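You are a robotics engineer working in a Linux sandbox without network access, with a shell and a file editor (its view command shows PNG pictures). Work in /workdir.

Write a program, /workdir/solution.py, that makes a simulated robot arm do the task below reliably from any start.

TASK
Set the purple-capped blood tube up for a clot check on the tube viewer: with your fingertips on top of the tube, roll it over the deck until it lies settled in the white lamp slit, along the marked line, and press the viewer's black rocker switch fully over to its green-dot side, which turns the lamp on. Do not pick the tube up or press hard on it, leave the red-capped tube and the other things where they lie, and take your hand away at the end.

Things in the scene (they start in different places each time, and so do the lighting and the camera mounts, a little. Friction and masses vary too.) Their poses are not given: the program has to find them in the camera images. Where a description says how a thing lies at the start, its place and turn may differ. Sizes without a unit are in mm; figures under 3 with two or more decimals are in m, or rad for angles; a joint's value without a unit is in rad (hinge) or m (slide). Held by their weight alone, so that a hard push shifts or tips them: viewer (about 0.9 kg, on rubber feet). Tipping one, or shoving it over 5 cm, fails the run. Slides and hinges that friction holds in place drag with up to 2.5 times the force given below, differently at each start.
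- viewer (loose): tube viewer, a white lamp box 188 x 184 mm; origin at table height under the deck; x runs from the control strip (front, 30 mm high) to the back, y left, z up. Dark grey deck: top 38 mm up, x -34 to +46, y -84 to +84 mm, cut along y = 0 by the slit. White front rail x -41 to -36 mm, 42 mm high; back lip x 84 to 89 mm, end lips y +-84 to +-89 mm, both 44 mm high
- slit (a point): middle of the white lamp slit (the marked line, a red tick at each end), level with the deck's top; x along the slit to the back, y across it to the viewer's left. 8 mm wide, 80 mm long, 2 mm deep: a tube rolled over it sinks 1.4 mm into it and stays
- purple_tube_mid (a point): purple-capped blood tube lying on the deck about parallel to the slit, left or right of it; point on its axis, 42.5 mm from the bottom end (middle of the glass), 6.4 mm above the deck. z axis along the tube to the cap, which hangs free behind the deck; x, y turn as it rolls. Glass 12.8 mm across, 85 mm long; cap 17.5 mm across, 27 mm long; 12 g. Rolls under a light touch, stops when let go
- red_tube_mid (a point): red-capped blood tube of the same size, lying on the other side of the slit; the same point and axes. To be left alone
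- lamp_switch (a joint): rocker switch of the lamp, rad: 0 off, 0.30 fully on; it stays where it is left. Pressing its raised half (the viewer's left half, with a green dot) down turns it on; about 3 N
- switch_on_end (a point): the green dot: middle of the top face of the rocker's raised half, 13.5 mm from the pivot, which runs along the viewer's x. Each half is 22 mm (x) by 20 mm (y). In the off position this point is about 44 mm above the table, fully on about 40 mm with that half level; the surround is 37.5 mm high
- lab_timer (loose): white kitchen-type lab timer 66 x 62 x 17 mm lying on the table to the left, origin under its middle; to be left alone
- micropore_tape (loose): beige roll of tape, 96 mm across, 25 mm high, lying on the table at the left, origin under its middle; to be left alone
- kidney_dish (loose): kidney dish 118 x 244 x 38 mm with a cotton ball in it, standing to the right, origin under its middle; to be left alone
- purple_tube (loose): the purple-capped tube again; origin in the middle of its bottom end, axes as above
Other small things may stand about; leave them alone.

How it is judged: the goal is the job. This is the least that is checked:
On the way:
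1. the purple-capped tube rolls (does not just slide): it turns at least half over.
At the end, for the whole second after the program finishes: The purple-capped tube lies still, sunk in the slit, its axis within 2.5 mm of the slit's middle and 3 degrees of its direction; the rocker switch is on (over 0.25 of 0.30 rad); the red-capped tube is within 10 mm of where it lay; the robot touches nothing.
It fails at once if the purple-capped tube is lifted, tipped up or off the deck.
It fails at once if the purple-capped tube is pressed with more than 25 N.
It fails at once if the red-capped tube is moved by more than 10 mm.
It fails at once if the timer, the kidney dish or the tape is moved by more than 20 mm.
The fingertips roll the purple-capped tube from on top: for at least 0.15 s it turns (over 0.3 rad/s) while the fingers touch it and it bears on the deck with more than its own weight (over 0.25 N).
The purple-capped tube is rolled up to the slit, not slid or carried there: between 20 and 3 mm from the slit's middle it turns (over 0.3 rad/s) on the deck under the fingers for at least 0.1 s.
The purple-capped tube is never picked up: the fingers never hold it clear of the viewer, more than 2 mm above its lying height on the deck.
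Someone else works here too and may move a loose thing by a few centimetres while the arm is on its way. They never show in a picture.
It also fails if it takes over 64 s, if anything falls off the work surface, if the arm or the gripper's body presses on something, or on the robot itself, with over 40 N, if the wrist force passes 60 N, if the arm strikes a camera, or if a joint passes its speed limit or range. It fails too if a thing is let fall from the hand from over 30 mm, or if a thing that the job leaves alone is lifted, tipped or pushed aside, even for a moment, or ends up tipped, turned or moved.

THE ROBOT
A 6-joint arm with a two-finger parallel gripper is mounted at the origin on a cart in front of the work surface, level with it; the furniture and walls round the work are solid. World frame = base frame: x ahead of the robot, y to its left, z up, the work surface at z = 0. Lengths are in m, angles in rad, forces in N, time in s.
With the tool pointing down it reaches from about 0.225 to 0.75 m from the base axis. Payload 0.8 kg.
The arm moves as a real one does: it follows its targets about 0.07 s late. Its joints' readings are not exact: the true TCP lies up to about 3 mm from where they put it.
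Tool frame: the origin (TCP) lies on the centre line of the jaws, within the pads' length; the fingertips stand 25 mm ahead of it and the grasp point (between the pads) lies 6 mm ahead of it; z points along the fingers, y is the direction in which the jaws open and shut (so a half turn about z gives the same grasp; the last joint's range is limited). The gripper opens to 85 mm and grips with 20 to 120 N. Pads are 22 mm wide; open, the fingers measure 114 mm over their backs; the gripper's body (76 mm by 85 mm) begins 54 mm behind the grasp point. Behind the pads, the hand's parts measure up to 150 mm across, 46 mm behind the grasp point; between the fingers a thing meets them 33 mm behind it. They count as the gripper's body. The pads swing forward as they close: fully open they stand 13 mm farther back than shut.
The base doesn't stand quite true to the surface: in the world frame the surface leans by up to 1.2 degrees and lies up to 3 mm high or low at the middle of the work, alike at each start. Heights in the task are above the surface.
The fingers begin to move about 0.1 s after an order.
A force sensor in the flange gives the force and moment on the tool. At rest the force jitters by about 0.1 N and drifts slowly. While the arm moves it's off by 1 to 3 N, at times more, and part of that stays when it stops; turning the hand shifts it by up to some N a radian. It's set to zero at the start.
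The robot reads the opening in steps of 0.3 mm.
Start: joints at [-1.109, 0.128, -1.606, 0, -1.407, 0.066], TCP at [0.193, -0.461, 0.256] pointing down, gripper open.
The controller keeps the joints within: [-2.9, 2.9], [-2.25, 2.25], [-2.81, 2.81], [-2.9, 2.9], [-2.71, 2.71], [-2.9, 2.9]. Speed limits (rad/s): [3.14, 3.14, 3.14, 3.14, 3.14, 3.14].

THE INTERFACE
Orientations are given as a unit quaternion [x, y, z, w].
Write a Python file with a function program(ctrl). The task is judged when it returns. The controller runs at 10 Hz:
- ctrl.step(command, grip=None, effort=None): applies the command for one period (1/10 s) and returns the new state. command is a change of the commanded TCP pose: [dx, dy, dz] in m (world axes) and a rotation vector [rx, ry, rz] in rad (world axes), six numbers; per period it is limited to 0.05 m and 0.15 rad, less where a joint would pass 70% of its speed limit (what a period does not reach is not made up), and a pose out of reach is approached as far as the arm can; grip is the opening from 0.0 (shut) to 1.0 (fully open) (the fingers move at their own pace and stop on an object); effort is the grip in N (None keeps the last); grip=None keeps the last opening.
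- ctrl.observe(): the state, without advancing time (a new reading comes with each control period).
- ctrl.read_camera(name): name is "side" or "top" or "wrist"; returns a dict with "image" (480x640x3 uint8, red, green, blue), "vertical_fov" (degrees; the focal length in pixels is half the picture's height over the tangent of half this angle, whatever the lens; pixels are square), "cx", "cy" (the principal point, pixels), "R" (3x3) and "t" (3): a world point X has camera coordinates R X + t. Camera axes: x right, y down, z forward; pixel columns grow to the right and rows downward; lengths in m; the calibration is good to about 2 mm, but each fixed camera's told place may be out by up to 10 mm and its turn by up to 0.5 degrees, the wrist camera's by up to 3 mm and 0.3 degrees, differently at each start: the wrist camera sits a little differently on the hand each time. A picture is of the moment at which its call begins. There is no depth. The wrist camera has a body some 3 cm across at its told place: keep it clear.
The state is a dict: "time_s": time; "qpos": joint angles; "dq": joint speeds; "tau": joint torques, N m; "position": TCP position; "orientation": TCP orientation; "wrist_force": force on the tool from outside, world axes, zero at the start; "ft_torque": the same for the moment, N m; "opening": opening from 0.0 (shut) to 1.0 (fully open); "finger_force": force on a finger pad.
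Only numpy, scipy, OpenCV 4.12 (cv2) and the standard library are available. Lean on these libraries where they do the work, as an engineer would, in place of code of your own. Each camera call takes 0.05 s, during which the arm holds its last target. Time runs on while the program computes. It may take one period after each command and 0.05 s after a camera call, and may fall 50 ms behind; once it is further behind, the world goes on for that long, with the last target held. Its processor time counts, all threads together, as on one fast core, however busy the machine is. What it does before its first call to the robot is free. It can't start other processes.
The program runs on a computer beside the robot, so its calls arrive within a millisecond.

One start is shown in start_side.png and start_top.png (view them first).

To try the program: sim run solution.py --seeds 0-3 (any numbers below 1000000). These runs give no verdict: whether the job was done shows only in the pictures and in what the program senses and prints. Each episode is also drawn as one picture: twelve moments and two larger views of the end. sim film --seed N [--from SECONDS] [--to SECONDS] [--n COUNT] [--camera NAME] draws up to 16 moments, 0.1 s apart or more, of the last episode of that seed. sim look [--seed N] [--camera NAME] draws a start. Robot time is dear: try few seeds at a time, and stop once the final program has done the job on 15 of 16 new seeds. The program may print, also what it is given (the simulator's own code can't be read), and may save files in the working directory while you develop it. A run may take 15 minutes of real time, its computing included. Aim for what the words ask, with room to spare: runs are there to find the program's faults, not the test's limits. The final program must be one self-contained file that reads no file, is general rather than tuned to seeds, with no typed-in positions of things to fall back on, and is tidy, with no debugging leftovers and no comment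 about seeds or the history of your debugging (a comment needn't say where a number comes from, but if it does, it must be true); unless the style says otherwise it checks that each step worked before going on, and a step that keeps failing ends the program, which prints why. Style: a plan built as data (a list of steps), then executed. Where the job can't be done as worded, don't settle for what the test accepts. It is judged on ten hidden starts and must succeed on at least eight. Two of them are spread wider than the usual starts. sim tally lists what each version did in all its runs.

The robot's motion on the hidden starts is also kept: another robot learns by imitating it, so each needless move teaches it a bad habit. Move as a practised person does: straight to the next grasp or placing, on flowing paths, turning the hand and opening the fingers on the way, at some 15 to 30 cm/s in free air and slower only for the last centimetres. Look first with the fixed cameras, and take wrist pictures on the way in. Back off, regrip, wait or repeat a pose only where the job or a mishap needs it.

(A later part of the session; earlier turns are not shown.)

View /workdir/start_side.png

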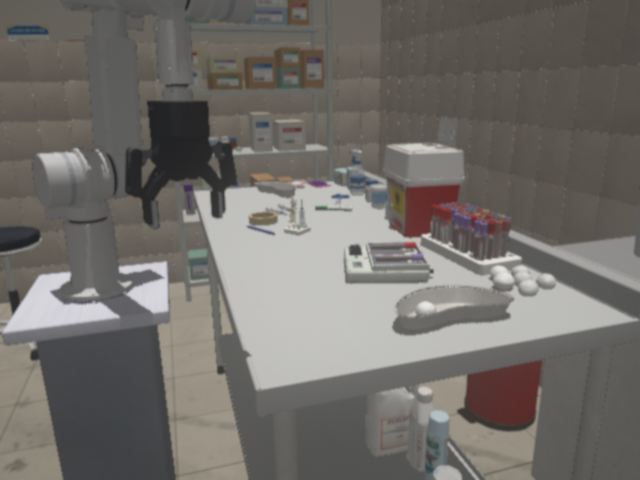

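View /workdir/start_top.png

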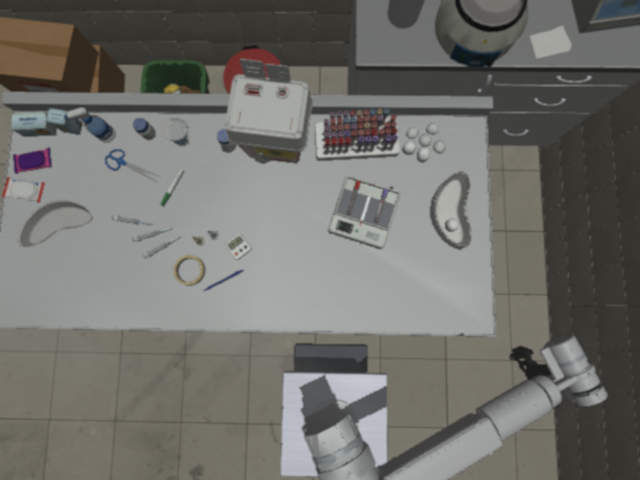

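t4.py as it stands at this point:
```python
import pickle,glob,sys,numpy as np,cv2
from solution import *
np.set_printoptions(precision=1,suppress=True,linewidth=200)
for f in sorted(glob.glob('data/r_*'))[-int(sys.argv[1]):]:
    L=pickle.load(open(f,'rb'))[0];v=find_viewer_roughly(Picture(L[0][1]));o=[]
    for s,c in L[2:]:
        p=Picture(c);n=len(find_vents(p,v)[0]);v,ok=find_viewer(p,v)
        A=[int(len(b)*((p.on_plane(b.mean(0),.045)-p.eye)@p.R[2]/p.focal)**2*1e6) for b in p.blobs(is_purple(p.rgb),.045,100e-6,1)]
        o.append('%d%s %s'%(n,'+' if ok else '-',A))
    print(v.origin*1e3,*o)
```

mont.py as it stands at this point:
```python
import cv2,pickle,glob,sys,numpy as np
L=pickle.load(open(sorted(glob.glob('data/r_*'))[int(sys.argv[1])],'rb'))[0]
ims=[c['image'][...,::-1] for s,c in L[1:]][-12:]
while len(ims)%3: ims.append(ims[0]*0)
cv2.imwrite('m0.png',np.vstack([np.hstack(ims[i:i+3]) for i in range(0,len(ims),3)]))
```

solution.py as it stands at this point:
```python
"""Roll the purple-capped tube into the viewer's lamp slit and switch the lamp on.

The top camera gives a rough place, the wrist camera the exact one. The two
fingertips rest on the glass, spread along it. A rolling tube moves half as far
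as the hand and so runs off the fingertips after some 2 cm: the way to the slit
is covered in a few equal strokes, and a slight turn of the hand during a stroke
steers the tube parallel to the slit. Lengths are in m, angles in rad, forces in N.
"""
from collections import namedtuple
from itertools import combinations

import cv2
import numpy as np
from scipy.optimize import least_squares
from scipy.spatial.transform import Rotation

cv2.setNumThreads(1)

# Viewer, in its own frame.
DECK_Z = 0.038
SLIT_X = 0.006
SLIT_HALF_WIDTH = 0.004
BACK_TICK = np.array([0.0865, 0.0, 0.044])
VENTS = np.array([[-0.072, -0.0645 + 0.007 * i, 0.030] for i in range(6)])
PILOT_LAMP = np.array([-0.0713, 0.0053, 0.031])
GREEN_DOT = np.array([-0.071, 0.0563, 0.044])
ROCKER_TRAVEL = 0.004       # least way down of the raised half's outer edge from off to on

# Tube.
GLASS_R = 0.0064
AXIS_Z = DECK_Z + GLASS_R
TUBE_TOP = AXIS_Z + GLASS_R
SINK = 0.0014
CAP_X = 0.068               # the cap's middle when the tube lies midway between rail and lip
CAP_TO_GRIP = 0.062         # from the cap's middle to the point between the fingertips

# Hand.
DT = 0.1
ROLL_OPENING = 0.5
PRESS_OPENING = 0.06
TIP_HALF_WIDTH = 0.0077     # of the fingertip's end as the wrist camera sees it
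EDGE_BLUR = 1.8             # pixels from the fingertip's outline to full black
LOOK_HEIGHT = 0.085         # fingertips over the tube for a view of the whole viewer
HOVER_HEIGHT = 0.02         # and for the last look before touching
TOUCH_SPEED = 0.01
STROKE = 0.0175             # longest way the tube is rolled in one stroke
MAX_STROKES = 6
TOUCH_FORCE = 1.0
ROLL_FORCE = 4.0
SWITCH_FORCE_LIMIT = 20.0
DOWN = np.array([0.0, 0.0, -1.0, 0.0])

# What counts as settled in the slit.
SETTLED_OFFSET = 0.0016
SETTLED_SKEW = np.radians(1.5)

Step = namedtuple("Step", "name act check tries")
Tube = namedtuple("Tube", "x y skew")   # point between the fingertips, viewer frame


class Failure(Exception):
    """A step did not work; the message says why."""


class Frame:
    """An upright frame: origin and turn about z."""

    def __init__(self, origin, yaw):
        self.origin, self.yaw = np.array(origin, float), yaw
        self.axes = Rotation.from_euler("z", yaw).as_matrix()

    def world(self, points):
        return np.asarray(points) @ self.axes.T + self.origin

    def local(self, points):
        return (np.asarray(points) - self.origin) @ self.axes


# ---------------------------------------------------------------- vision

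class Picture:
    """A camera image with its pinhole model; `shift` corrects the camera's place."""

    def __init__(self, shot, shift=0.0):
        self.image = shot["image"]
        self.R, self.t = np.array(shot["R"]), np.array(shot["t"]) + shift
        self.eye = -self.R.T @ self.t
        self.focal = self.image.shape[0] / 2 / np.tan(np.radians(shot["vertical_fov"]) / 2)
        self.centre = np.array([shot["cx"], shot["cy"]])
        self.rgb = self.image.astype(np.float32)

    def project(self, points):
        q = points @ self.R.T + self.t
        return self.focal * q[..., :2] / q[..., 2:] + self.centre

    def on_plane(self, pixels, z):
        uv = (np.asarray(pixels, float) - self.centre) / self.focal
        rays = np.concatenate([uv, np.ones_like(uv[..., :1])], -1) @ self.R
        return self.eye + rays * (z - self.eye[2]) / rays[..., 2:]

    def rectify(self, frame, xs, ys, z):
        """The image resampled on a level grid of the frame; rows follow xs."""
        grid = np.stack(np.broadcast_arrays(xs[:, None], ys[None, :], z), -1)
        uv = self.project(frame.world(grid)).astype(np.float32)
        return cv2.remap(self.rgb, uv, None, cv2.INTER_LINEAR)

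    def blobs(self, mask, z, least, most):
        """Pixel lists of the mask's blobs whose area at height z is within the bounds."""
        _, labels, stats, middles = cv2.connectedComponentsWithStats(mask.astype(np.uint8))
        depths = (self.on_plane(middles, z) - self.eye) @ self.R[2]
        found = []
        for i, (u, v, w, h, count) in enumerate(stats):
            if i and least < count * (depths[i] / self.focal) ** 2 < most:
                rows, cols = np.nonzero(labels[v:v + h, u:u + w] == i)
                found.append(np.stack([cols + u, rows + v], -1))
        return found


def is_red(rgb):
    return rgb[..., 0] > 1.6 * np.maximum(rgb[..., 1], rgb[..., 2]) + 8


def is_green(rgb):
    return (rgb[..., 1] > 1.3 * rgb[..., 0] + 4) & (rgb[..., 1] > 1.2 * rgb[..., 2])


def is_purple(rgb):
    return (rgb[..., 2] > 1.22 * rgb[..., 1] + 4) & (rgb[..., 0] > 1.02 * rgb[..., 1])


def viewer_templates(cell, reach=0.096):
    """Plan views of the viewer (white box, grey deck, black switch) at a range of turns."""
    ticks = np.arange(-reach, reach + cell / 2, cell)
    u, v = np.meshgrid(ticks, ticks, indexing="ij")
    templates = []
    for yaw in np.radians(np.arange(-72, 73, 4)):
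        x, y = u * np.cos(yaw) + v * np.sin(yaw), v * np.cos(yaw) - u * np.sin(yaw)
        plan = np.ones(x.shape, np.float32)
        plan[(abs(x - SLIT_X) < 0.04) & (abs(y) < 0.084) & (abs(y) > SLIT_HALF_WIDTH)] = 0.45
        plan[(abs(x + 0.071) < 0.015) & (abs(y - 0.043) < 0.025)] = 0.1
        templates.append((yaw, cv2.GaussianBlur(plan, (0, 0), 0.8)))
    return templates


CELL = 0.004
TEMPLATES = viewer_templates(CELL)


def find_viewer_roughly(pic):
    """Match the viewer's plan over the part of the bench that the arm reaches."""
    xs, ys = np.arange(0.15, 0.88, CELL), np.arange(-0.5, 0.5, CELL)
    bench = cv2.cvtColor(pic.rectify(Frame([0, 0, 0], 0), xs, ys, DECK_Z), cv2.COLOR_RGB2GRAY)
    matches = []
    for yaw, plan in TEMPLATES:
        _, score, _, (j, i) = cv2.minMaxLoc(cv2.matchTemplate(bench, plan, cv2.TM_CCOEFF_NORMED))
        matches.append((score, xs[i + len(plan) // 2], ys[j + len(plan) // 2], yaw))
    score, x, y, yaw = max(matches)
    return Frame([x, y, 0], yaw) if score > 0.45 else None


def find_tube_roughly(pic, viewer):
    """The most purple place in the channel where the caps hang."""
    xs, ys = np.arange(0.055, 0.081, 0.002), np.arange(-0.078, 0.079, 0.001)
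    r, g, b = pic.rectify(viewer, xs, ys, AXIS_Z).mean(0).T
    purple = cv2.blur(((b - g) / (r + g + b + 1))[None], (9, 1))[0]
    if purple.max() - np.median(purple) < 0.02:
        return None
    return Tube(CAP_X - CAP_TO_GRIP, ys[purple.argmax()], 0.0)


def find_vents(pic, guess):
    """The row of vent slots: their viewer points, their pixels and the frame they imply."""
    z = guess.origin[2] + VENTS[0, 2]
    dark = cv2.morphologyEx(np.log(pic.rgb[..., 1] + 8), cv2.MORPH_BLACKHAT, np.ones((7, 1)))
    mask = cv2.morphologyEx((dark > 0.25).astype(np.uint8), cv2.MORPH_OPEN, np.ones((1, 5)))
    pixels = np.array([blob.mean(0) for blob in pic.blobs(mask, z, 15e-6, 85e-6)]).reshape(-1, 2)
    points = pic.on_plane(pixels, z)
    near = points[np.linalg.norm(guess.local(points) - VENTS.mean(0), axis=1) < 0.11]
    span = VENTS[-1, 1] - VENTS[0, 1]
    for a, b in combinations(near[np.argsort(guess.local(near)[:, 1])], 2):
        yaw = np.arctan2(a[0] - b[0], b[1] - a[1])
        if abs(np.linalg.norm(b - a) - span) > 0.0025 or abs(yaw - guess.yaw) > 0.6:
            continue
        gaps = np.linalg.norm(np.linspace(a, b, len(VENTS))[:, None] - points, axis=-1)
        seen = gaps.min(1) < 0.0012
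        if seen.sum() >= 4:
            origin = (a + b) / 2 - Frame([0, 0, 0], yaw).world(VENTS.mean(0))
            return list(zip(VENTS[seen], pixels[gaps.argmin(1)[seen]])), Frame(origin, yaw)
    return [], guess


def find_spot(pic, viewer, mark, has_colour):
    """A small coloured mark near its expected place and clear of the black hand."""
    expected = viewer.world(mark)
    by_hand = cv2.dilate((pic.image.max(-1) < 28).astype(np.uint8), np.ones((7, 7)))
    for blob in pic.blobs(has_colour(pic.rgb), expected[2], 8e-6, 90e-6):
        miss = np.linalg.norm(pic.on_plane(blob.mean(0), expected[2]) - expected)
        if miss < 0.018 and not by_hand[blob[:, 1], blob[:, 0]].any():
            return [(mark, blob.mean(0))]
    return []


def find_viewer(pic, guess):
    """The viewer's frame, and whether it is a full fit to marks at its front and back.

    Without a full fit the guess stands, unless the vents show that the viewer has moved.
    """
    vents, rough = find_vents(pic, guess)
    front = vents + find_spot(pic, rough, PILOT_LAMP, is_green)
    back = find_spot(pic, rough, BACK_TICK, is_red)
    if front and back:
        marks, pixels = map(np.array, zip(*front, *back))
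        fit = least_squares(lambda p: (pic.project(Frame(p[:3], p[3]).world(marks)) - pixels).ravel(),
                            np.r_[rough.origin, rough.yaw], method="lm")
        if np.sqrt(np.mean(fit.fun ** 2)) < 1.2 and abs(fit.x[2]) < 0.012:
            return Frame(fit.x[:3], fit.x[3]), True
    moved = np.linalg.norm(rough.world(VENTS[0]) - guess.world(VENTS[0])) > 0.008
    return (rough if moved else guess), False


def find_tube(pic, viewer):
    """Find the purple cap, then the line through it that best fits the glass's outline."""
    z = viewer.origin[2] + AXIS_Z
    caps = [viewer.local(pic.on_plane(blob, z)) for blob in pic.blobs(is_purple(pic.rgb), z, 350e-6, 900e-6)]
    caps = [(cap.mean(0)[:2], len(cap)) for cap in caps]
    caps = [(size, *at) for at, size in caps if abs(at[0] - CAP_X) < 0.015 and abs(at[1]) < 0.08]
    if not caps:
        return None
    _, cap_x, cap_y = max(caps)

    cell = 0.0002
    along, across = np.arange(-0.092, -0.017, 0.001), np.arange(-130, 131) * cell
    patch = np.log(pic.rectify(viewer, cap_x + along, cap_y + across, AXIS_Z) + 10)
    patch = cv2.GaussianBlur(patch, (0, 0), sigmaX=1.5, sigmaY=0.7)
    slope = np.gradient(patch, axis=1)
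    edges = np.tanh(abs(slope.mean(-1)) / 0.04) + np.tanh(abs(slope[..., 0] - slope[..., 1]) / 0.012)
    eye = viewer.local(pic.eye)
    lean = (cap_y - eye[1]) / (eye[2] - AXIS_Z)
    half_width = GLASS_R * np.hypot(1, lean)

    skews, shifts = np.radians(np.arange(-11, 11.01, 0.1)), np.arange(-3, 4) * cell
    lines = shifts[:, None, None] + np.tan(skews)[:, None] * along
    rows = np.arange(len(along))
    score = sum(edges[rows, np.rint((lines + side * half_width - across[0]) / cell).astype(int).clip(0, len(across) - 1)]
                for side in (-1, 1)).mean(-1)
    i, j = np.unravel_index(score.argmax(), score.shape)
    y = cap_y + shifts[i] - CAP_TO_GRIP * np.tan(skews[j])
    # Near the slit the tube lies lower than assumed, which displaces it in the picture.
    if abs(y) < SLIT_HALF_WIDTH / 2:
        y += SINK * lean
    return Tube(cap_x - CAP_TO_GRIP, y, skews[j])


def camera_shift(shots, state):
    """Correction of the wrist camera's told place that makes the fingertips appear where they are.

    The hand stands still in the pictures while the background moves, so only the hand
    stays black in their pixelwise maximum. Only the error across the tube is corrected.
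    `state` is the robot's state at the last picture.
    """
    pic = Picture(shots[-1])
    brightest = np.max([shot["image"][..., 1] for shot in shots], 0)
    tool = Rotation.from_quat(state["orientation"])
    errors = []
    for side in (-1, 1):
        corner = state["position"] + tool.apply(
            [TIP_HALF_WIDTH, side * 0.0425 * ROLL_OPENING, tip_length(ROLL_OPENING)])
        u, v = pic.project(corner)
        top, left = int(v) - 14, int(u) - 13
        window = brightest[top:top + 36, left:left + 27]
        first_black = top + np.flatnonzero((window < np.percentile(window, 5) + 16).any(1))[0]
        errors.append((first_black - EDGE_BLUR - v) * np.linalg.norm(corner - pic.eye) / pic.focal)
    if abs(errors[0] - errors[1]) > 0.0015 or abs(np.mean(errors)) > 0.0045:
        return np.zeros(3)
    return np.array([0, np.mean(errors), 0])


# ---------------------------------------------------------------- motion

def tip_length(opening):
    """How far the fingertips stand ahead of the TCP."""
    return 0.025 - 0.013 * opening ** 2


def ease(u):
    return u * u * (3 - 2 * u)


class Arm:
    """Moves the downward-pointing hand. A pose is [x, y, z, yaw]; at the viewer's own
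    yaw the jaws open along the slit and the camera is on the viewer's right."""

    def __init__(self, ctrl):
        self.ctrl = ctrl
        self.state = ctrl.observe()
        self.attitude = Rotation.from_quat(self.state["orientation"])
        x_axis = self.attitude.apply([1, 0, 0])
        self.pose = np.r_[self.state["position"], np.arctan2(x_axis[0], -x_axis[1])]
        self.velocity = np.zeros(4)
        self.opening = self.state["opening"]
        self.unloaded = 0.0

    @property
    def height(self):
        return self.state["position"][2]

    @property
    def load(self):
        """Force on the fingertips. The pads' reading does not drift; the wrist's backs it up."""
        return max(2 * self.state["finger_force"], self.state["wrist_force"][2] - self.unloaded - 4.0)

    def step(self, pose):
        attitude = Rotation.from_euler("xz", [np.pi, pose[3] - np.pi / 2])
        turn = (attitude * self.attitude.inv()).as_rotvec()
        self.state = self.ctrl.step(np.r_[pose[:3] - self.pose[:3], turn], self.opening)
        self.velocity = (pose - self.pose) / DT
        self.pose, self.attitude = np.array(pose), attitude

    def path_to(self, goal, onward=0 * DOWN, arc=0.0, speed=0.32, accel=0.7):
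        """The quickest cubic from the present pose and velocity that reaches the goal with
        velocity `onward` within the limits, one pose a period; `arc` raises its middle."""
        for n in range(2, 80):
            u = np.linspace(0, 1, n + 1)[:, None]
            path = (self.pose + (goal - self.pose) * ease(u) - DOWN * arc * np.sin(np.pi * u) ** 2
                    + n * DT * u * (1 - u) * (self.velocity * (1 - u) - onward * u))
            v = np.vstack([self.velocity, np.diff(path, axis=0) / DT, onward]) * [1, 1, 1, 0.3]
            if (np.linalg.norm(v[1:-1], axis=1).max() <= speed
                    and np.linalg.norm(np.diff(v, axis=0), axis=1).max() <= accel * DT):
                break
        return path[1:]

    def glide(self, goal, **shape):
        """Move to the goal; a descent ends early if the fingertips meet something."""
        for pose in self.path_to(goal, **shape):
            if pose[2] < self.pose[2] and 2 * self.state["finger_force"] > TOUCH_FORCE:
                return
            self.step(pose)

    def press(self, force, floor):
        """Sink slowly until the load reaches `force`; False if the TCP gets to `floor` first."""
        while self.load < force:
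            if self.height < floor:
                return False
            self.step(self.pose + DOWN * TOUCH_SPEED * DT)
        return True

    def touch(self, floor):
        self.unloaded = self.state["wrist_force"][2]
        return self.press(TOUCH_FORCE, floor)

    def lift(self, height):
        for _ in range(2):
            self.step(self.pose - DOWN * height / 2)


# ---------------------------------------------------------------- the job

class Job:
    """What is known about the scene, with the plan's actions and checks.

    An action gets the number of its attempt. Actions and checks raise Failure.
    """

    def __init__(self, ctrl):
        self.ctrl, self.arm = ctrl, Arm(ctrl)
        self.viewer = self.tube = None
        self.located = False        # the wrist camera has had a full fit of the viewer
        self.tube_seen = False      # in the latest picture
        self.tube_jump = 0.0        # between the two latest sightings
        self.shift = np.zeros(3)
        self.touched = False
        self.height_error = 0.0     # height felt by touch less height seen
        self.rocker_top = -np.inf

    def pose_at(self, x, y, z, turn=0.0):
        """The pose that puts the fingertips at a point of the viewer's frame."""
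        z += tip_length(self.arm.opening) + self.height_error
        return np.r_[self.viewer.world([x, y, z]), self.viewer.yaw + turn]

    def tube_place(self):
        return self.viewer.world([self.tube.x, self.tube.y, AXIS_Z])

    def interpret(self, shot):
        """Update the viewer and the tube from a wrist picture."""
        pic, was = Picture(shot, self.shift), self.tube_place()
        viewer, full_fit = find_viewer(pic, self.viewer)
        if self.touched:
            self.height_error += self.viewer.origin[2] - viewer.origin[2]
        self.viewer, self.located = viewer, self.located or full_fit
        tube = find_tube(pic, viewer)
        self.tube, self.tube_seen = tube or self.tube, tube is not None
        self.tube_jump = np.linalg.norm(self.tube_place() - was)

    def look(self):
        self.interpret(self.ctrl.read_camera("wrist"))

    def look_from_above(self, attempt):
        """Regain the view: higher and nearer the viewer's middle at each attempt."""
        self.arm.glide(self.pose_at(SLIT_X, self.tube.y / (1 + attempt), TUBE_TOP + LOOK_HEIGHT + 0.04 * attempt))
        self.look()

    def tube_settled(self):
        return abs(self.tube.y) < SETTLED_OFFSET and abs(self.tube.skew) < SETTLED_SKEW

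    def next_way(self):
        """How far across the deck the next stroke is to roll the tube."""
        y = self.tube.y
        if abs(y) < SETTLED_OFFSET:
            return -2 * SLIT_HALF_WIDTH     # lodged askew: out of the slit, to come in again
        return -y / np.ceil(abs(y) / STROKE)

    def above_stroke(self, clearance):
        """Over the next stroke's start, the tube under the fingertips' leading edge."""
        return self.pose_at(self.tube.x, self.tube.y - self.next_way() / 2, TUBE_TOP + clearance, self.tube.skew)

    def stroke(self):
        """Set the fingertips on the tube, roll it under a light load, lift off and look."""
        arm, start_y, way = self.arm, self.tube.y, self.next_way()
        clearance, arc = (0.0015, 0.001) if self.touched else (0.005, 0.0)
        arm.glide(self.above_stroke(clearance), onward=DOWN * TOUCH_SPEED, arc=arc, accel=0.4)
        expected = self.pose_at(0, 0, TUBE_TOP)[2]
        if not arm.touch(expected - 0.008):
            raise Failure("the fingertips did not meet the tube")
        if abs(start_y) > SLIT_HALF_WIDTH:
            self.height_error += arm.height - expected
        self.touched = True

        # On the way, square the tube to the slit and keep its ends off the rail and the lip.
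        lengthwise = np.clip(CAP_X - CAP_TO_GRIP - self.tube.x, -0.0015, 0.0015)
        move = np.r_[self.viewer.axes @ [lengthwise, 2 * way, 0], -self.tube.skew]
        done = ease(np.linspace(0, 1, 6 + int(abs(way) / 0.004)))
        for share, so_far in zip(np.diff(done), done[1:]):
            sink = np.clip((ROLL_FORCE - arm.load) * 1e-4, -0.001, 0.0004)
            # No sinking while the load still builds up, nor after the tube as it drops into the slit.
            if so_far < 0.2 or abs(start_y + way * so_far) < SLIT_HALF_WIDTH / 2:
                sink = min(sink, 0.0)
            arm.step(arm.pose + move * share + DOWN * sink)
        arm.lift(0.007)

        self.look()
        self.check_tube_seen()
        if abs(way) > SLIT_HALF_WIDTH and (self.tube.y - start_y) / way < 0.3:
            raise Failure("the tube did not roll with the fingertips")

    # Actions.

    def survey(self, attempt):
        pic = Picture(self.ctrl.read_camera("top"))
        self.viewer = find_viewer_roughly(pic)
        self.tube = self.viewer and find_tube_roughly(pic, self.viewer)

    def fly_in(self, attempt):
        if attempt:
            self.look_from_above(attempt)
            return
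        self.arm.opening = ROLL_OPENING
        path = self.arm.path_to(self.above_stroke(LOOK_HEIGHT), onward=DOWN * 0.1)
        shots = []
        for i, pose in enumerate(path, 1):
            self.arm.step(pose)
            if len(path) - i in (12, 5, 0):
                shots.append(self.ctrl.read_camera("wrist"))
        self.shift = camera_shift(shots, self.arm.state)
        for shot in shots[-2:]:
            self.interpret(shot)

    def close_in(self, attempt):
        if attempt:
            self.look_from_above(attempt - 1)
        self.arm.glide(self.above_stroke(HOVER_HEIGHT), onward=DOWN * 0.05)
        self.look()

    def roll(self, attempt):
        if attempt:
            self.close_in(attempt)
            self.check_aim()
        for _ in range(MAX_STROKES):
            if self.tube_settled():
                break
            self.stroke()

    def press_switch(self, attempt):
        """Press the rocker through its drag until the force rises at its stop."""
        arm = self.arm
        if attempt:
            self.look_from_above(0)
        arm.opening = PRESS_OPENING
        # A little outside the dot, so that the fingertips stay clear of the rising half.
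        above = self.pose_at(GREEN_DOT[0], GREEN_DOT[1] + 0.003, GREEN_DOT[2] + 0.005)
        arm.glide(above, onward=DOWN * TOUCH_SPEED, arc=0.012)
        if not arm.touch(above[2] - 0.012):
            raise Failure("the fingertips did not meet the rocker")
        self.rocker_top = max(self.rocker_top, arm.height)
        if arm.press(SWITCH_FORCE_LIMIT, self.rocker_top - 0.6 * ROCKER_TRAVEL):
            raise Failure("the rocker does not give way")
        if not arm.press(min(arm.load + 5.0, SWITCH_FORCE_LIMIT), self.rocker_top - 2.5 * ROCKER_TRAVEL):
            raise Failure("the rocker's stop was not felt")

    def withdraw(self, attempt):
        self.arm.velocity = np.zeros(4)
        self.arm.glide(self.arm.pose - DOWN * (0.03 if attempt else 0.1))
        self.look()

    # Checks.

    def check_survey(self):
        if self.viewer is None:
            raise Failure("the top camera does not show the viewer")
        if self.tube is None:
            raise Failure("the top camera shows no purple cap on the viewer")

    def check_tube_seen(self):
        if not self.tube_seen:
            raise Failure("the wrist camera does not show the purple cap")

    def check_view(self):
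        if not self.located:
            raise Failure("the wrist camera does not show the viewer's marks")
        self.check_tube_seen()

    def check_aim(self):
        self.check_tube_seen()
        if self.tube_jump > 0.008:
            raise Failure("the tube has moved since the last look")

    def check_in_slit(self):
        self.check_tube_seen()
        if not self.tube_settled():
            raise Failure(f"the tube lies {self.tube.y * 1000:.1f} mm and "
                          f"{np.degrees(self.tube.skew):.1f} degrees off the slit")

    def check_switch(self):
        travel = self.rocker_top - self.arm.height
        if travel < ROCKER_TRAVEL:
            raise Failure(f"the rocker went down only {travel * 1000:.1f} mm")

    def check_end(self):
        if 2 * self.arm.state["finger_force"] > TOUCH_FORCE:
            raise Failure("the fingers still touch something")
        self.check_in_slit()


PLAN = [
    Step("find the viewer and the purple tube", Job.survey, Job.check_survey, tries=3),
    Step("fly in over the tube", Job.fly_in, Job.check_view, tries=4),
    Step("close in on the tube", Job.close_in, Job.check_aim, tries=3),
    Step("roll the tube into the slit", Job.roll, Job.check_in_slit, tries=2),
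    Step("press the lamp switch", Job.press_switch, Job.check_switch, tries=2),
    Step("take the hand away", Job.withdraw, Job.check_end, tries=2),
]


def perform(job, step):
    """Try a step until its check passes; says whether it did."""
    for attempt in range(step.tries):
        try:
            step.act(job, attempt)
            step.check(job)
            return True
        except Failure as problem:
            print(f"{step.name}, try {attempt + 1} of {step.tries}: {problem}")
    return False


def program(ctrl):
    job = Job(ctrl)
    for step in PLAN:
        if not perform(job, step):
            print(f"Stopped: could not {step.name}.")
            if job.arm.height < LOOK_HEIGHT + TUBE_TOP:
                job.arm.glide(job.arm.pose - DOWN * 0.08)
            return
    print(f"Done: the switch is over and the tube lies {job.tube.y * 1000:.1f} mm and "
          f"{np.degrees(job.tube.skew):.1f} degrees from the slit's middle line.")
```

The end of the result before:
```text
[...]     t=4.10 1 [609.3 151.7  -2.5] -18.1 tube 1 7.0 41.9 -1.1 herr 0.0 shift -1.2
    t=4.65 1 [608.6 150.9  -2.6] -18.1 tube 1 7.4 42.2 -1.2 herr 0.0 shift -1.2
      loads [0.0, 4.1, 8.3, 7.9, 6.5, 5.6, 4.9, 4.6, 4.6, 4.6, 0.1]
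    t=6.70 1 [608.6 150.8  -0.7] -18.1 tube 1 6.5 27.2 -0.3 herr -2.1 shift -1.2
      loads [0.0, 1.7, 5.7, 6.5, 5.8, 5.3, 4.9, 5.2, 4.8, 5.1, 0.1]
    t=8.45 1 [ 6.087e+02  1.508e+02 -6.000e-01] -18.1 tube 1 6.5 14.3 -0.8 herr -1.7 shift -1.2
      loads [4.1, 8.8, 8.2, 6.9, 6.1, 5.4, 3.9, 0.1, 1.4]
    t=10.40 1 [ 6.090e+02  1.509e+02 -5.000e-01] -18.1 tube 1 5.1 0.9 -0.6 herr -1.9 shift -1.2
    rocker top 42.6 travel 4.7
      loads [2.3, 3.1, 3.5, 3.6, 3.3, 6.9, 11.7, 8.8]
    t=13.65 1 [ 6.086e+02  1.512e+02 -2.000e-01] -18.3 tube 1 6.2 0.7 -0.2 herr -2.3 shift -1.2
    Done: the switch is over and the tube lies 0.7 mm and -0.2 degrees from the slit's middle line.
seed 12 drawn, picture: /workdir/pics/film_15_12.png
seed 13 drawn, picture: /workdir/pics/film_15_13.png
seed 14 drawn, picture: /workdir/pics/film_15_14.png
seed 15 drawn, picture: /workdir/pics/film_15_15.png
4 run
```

```bash
cd /workdir; sed -i 's/^TIP_HALF_WIDTH = 0.0077 /TIP_HALF_WIDTH = 0.0083 /; s/^SETTLED_OFFSET = 0.0016/SETTLED_OFFSET = 0.0018/; s/z, 350e-6, 900e-6/z, 330e-6, 900e-6/' solution.py
mk(){ cat > $1 <<E
import sys
sys.path.insert(0,'/workdir')
import numpy as np, dev, solution as S
pf=S.perform
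def p2(j,st):
    r=pf(j,st)
    $2
    return r
S.perform=p2
program=dev.program
E
}
mk f1.py "if st is S.PLAN[0]: j.viewer=S.Frame(j.viewer.origin+[.03,-.035,0],j.viewer.yaw+.17)"
mk f2.py "if st is S.PLAN[1]: j.viewer=S.Frame(j.viewer.origin+[-.025,-.025,0],j.viewer.yaw-.1)"
mk f3.py "if st is S.PLAN[3]: j.tube=j.tube._replace(skew=.035); r=pf(j,st)"
sim run f1.py --seeds 16-17; sim run f2.py --seeds 18; sim run f3.py --seeds 19
```

```text
seed 16: ran (14.7 s)
  peaks (forces smoothed over 0.04 s; joint_speed as a share of its limit): {'wrist_N': 17.75, 'joint_speed': 0.26}
  printed:
    top [494. -72.   0.] -8 -36
    t=2.50 0 [503.8 -58.2   0. ] -4.1 tube 1 5.5 -45.3 2.7 herr 0.0 shift 1.0
    t=2.50 0 [503.8 -58.2   0. ] -4.1 tube 0 5.5 -45.3 2.7 herr 0.0 shift 1.0
    fly in over the tube, try 1 of 4: the wrist camera does not show the viewer's marks
    t=3.55 1 [504.5 -61.6   2. ] -6.0 tube 1 4.6 -41.2 2.3 herr 0.0 shift 1.0
    t=4.50 0 [504.5 -61.6   2. ] -6.0 tube 1 5.6 -40.8 2.1 herr 0.0 shift 1.0
      loads [7.1, 8.9, 8.1, 5.2, 4.0, 3.8, 3.5, 3.5, 3.3]
    t=6.45 1 [504.3 -62.1   2.5] -6.0 tube 1 6.3 -27.5 1.4 herr 0.3 shift 1.0
      loads [1.2, 5.5, 6.8, 6.0, 4.3, 3.7, 3.3, 3.0, 3.1]
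    t=8.30 1 [504.2 -62.    2.5] -6.0 tube 1 6.4 -13.7 0.8 herr 0.3 shift 1.0
      loads [7.0, 9.0, 8.8, 5.6, 3.7, 2.9, 1.7, 0.1]
    t=10.15 1 [504.1 -62.1   2.5] -6.0 tube 1 4.8 0.5 -0.0 herr -0.1 shift 1.0
    rocker top 42.5 travel 5.0
      loads [3.3, 4.7, 5.6, 5.2, 4.7, 6.4, 15.4, 8.7]
    t=13.40 1 [504.4 -62.1   2.2] -6.0 tube 1 5.4 0.7 -0.1 herr 0.1 shift 1.0
    Done: the switch is over and the tube lies 0.7 mm and -0.1 degrees from the slit's middle line.
seed 17: ran (14.05 s)
  peaks (forces smoothed over 0.04 s; joint_speed as a share of its limit): {'wrist_N': 12.5, 'joint_speed': 0.22}
  printed:
    top [ 630. -208.    0.] -4 46
    t=2.80 1 [ 642.  -212.8    5.7] -5.3 tube 1 6.0 47.1 0.5 herr 0.0 shift -1.9
    t=2.80 1 [ 641.4 -212.4    5.8] -5.3 tube 1 5.2 47.1 0.2 herr 0.0 shift -1.9
    t=3.55 1 [ 641.3 -212.5    6.3] -5.3 tube 1 5.8 47.2 0.3 herr 0.0 shift -1.9
      loads [3.4, 5.4, 6.0, 5.9, 5.1, 4.8, 5.1, 5.2, 4.8, 1.7]
    t=5.80 1 [ 641.4 -212.6    6.3] -5.4 tube 1 5.2 30.9 0.3 herr -2.4 shift -1.9
      loads [3.4, 5.9, 6.2, 5.6, 5.2, 5.0, 5.1, 5.1, 4.8, 1.0]
    t=7.65 1 [ 641.6 -212.6    6.2] -5.4 tube 1 5.3 16.2 -0.1 herr -2.0 shift -1.9
      loads [1.4, 5.0, 6.4, 5.7, 5.4, 5.1, 5.0, 3.1]
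      loads [1.0]
    t=9.60 1 [ 641.7 -212.6    6.3] -5.4 tube 1 5.0 1.1 -0.1 herr -1.8 shift -1.9
    rocker top 42.8 travel 4.7
      loads [3.4, 4.6, 4.8, 4.1, 4.5, 10.6, 7.3]
    t=12.75 1 [ 641.7 -213.     6.4] -5.3 tube 1 5.9 0.1 -0.6 herr -1.9 shift -1.9
    Done: the switch is over and the tube lies 0.1 mm and -0.6 degrees from the slit's middle line.
seed 16 drawn, picture: /workdir/pics/film_17_16.png
seed 17 drawn, picture: /workdir/pics/film_17_17.png
2 run
seed 18: ran (16.85 s)
  peaks (forces smoothed over 0.04 s; joint_speed as a share of its limit): {'wrist_N': 10.99, 'joint_speed': 0.29}
  printed:
    top [606.  60.   0.] -16 48
    t=3.80 1 [ 6.073e+02  5.460e+01 -5.000e-01] -16.8 tube 1 8.8 50.1 -0.0 herr 0.0 shift 1.7
    t=3.80 1 [ 6.064e+02  5.410e+01 -4.000e-01] -16.7 tube 1 8.5 49.8 0.3 herr 0.0 shift 1.7
    t=4.45 1 [606.6  53.5  -0. ] -16.8 tube 1 9.1 50.1 0.5 herr 0.0 shift 1.7
    close in on the tube, try 1 of 3: the tube has moved since the last look
    t=5.50 1 [ 6.064e+02  5.390e+01 -1.000e-01] -16.6 tube 1 8.6 49.8 0.8 herr 0.0 shift 1.7
    t=6.25 1 [ 6.062e+02  5.370e+01 -4.000e-01] -16.7 tube 1 8.6 50.1 0.3 herr 0.0 shift 1.7
      loads [1.9, 4.6, 6.4, 5.7, 5.0, 5.0, 5.0, 5.0, 4.9, 4.9, 0.3]
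    t=8.40 1 [6.064e+02 5.360e+01 5.000e-01] -16.7 tube 1 7.2 32.4 0.7 herr -1.5 shift 1.7
      loads [1.3, 4.3, 7.0, 6.3, 5.2, 4.8, 5.2, 5.0, 5.2, 4.8, 0.3]
    t=10.35 1 [6.066e+02 5.360e+01 6.000e-01] -16.7 tube 1 6.0 16.6 -1.1 herr -1.2 shift 1.7
      loads [0.1, 3.5, 7.2, 9.1, 8.6, 7.0, 6.0, 5.5, 2.9, 1.6, 0.6]
    t=12.40 1 [606.8  53.6   0.8] -16.7 tube 1 5.3 0.4 0.2 herr -1.5 shift 1.7
    rocker top 42.7 travel 4.6
      loads [0.5, 2.7, 3.2, 3.2, 3.0, 3.1, 9.9, 5.8]
    t=15.55 1 [606.4  53.4   1. ] -16.7 tube 1 6.0 0.1 -0.5 herr -1.7 shift 1.7
    Done: the switch is over and the tube lies 0.1 mm and -0.5 degrees from the slit's middle line.
seed 18 drawn, picture: /workdir/pics/film_18_18.png
1 run
seed 19: ran (16.9 s)
  peaks (forces smoothed over 0.04 s; joint_speed as a share of its limit): {'wrist_N': 9.97, 'joint_speed': 0.31}
  printed:
    top [558. 112.   0.] -16 50
    t=3.80 1 [556.6 104.5  -3.2] -17.8 tube 1 7.1 52.3 -0.6 herr 0.0 shift -0.4
    t=3.80 1 [555.3 103.2  -3.3] -17.7 tube 1 5.6 52.0 -0.2 herr 0.0 shift -0.4
    t=4.35 1 [554.9 102.9  -3.5] -17.8 tube 1 6.2 52.2 0.5 herr 0.0 shift -0.4
      loads [0.6, 4.5, 7.3, 9.3, 9.2, 7.0, 5.8, 5.2, 4.9, 4.8, 4.5, 0.0]
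    t=6.40 1 [555.4 102.9  -1.6] -17.7 tube 0 6.2 52.2 0.5 herr -1.0 shift -0.4
    roll the tube into the slit, try 1 of 2: the wrist camera does not show the purple cap
    t=7.15 1 [555.3 103.2  -1.3] -17.7 tube 1 5.3 33.4 -0.5 herr -1.3 shift -0.4
    t=7.90 1 [555.2 102.8  -3.1] -17.7 tube 1 5.8 34.0 -0.6 herr 0.5 shift -0.4
      loads [0.3, 1.7, 3.8, 6.8, 6.6, 5.8, 5.3, 5.0, 4.9, 5.0, 4.7]
    t=9.55 1 [555.5 102.9  -1.6] -17.6 tube 0 5.8 34.0 -0.6 herr -0.1 shift -0.4
    roll the tube into the slit, try 2 of 2: the wrist camera does not show the purple cap
    roll the tube into the slit, try 1 of 2: the fingertips did not meet the tube
    t=12.30 1 [555.4 102.8  -1.8] -17.7 tube 1 5.7 17.4 -0.3 herr 0.1 shift -0.4
    t=13.05 1 [555.5 102.8  -3.1] -17.7 tube 1 6.2 17.5 -0.0 herr 1.5 shift -0.4
      loads [0.2, 4.8, 7.2, 9.1, 9.7, 7.5, 6.2, 5.4, 3.3, 0.0, 0.7]
    t=14.90 1 [555.9 102.9  -1.7] -17.6 tube 0 6.2 17.5 -0.0 herr -0.4 shift -0.4
    roll the tube into the slit, try 2 of 2: the wrist camera does not show the purple cap
    Stopped: could not roll the tube into the slit.
seed 19 drawn, picture: /workdir/pics/film_19_19.png
1 run
```

```bash
cd /workdir; python3 t4.py 9; python3 mont.py -1
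```

View /workdir/m0.png

```text
[ 666.2 -116.6    4.6] 4+ [396] 6+ [278] 6+ [196, 285, 363, 397] 6+ [423] 6+ [431] 6+ [434] 6+ [435] 6+ [429] 6+ [428]
[ 653.6 -164.3    4.3] 6+ [401] 6+ [371] 6+ [412] 6+ [468] 6+ [469] 6+ [464] 6+ [456]
[652.1  12.4   1.7] 6+ [454] 5+ [446] 6- [465] 6+ [481] 6+ [479] 6+ [463] 6+ [468]
[671.3 170.7  -2.2] 6+ [426] 6+ [423] 6- [437] 6+ [446] 6+ [444] 6+ [435] 6+ [447]
[608.2 150.1  -0.5] 0+ [389] 6+ [402] 6+ [406] 6+ [427] 6+ [434] 6+ [425] 6+ [433]
[ 641.6 -214.9    5.8] 6+ [444] 6+ [442] 6+ [465] 6+ [483] 6+ [484] 6+ [480] 6+ [464]
[504.5 -61.1   2.5] 6- [426] 6- [107, 106] 6+ [429] 6- [445] 6+ [450] 6+ [452] 6+ [440] 6+ [466]
[606.9  54.9   1.5] 0+ [408] 5+ [419] 6+ [441] 5+ [419] 6+ [436] 6+ [463] 6+ [464] 6+ [456] 6+ [456]
[555.8 102.5  -1.8] 0+ [336] 6+ [421] 0+ [404] 6+ [164] 6+ [425] 6+ [410] 6+ [161] 6+ [428] 6+ [407] 6+ [195]
```

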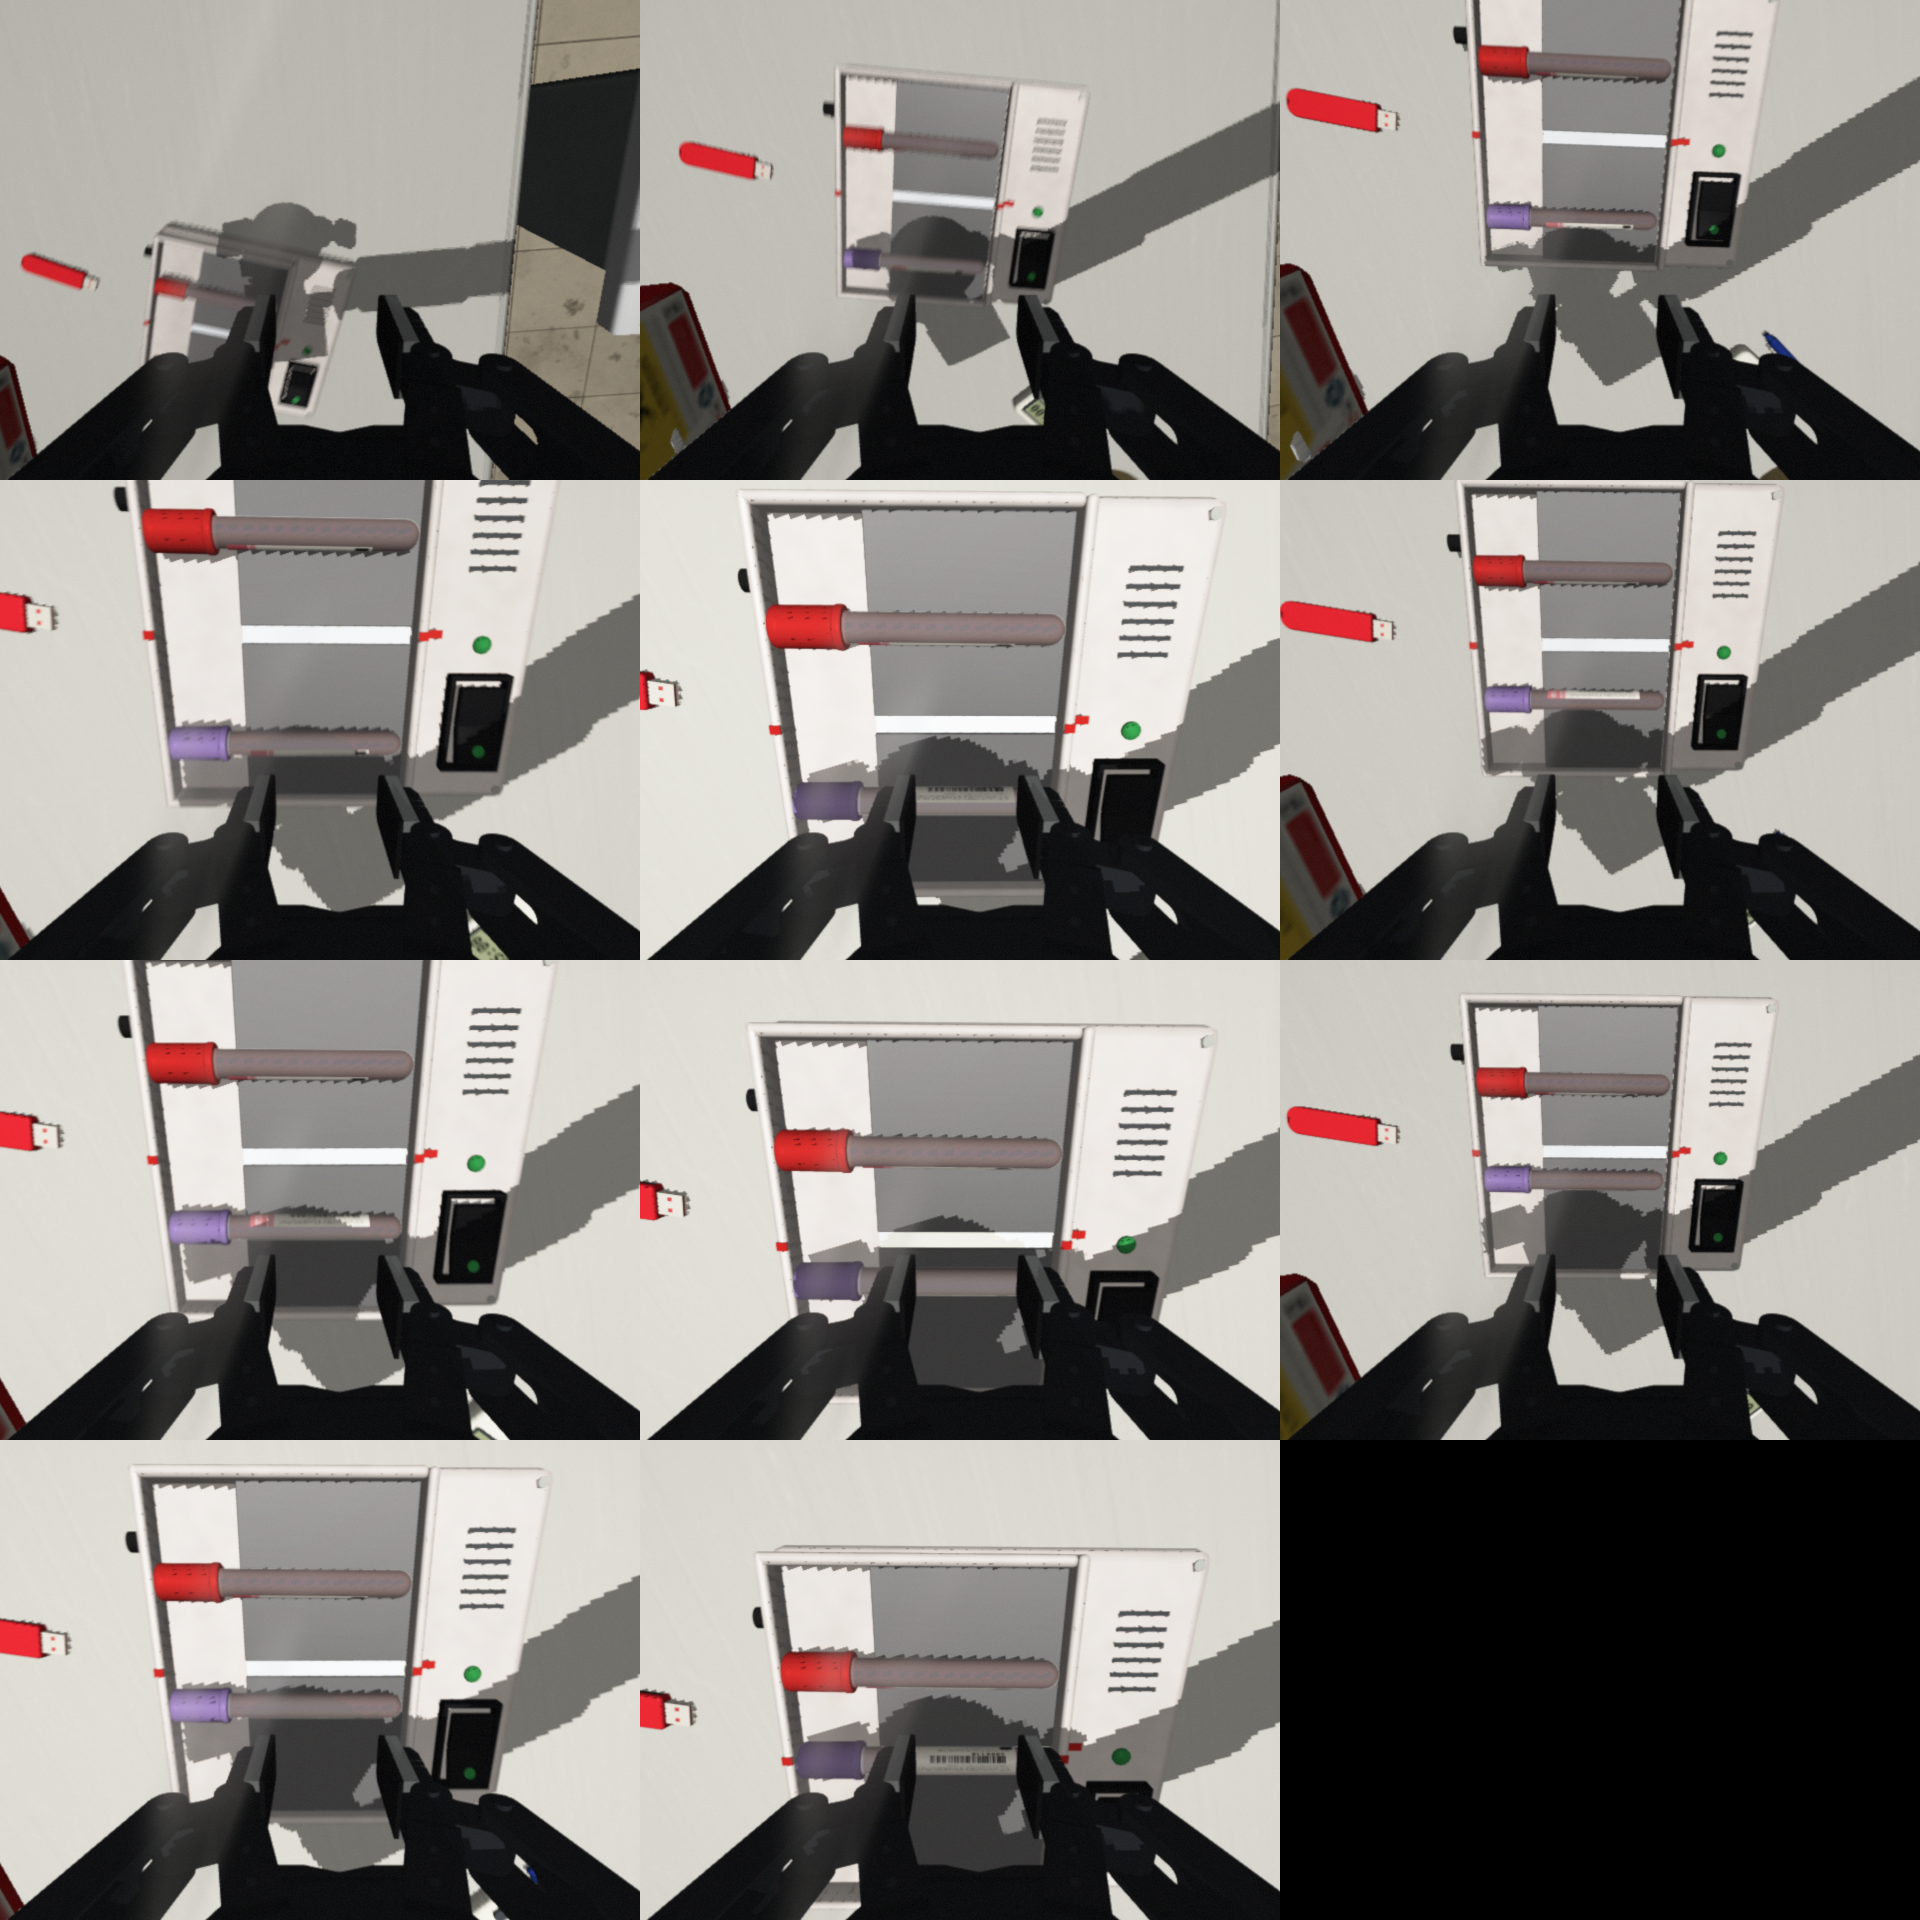

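```bash
cd /workdir; cat > t5.py <<'E'
import pickle,glob,sys,numpy as np,cv2
from solution import *
rows=[]
for f in sorted(glob.glob('data/r_*'))[1:]:
    L=pickle.load(open(f,'rb'))[0];v=find_viewer_roughly(Picture(L[0][1]));o=[];tb=find_tube_roughly(Picture(L[0][1]),v)
    for k,(s,c) in enumerate(L[2:]):
        p=Picture(c);v,ok=find_viewer(p,v)
        if k in (1,3,len(L)-4,len(L)-3):
            t=find_tube(p,v); y=t.y if t else v.local(s['position'])[1]+8
            P=cv2.GaussianBlur(p.rectify(v,np.arange(.02,.095,.0005),y+np.arange(-.02,.02,.0005),AXIS_Z),(0,0),1)
            r,g,b=P.transpose(2,0,1)
            d=cv2.applyColorMap(((b-g+10)*4).clip(0,255).astype(np.uint8),cv2.COLORMAP_TURBO)
            o+= [P[...,::-1].astype(np.uint8),d]
    rows.append(np.hstack(o))
rows=[r for r in rows if r.shape==rows[0].shape]
while len(rows)%3: rows.append(rows[0]*0)
cv2.imwrite('m.png',np.vstack([np.hstack(rows[i:i+3]) for i in range(0,len(rows),3)]))
E
python3 t5.py
```

View /workdir/m.png

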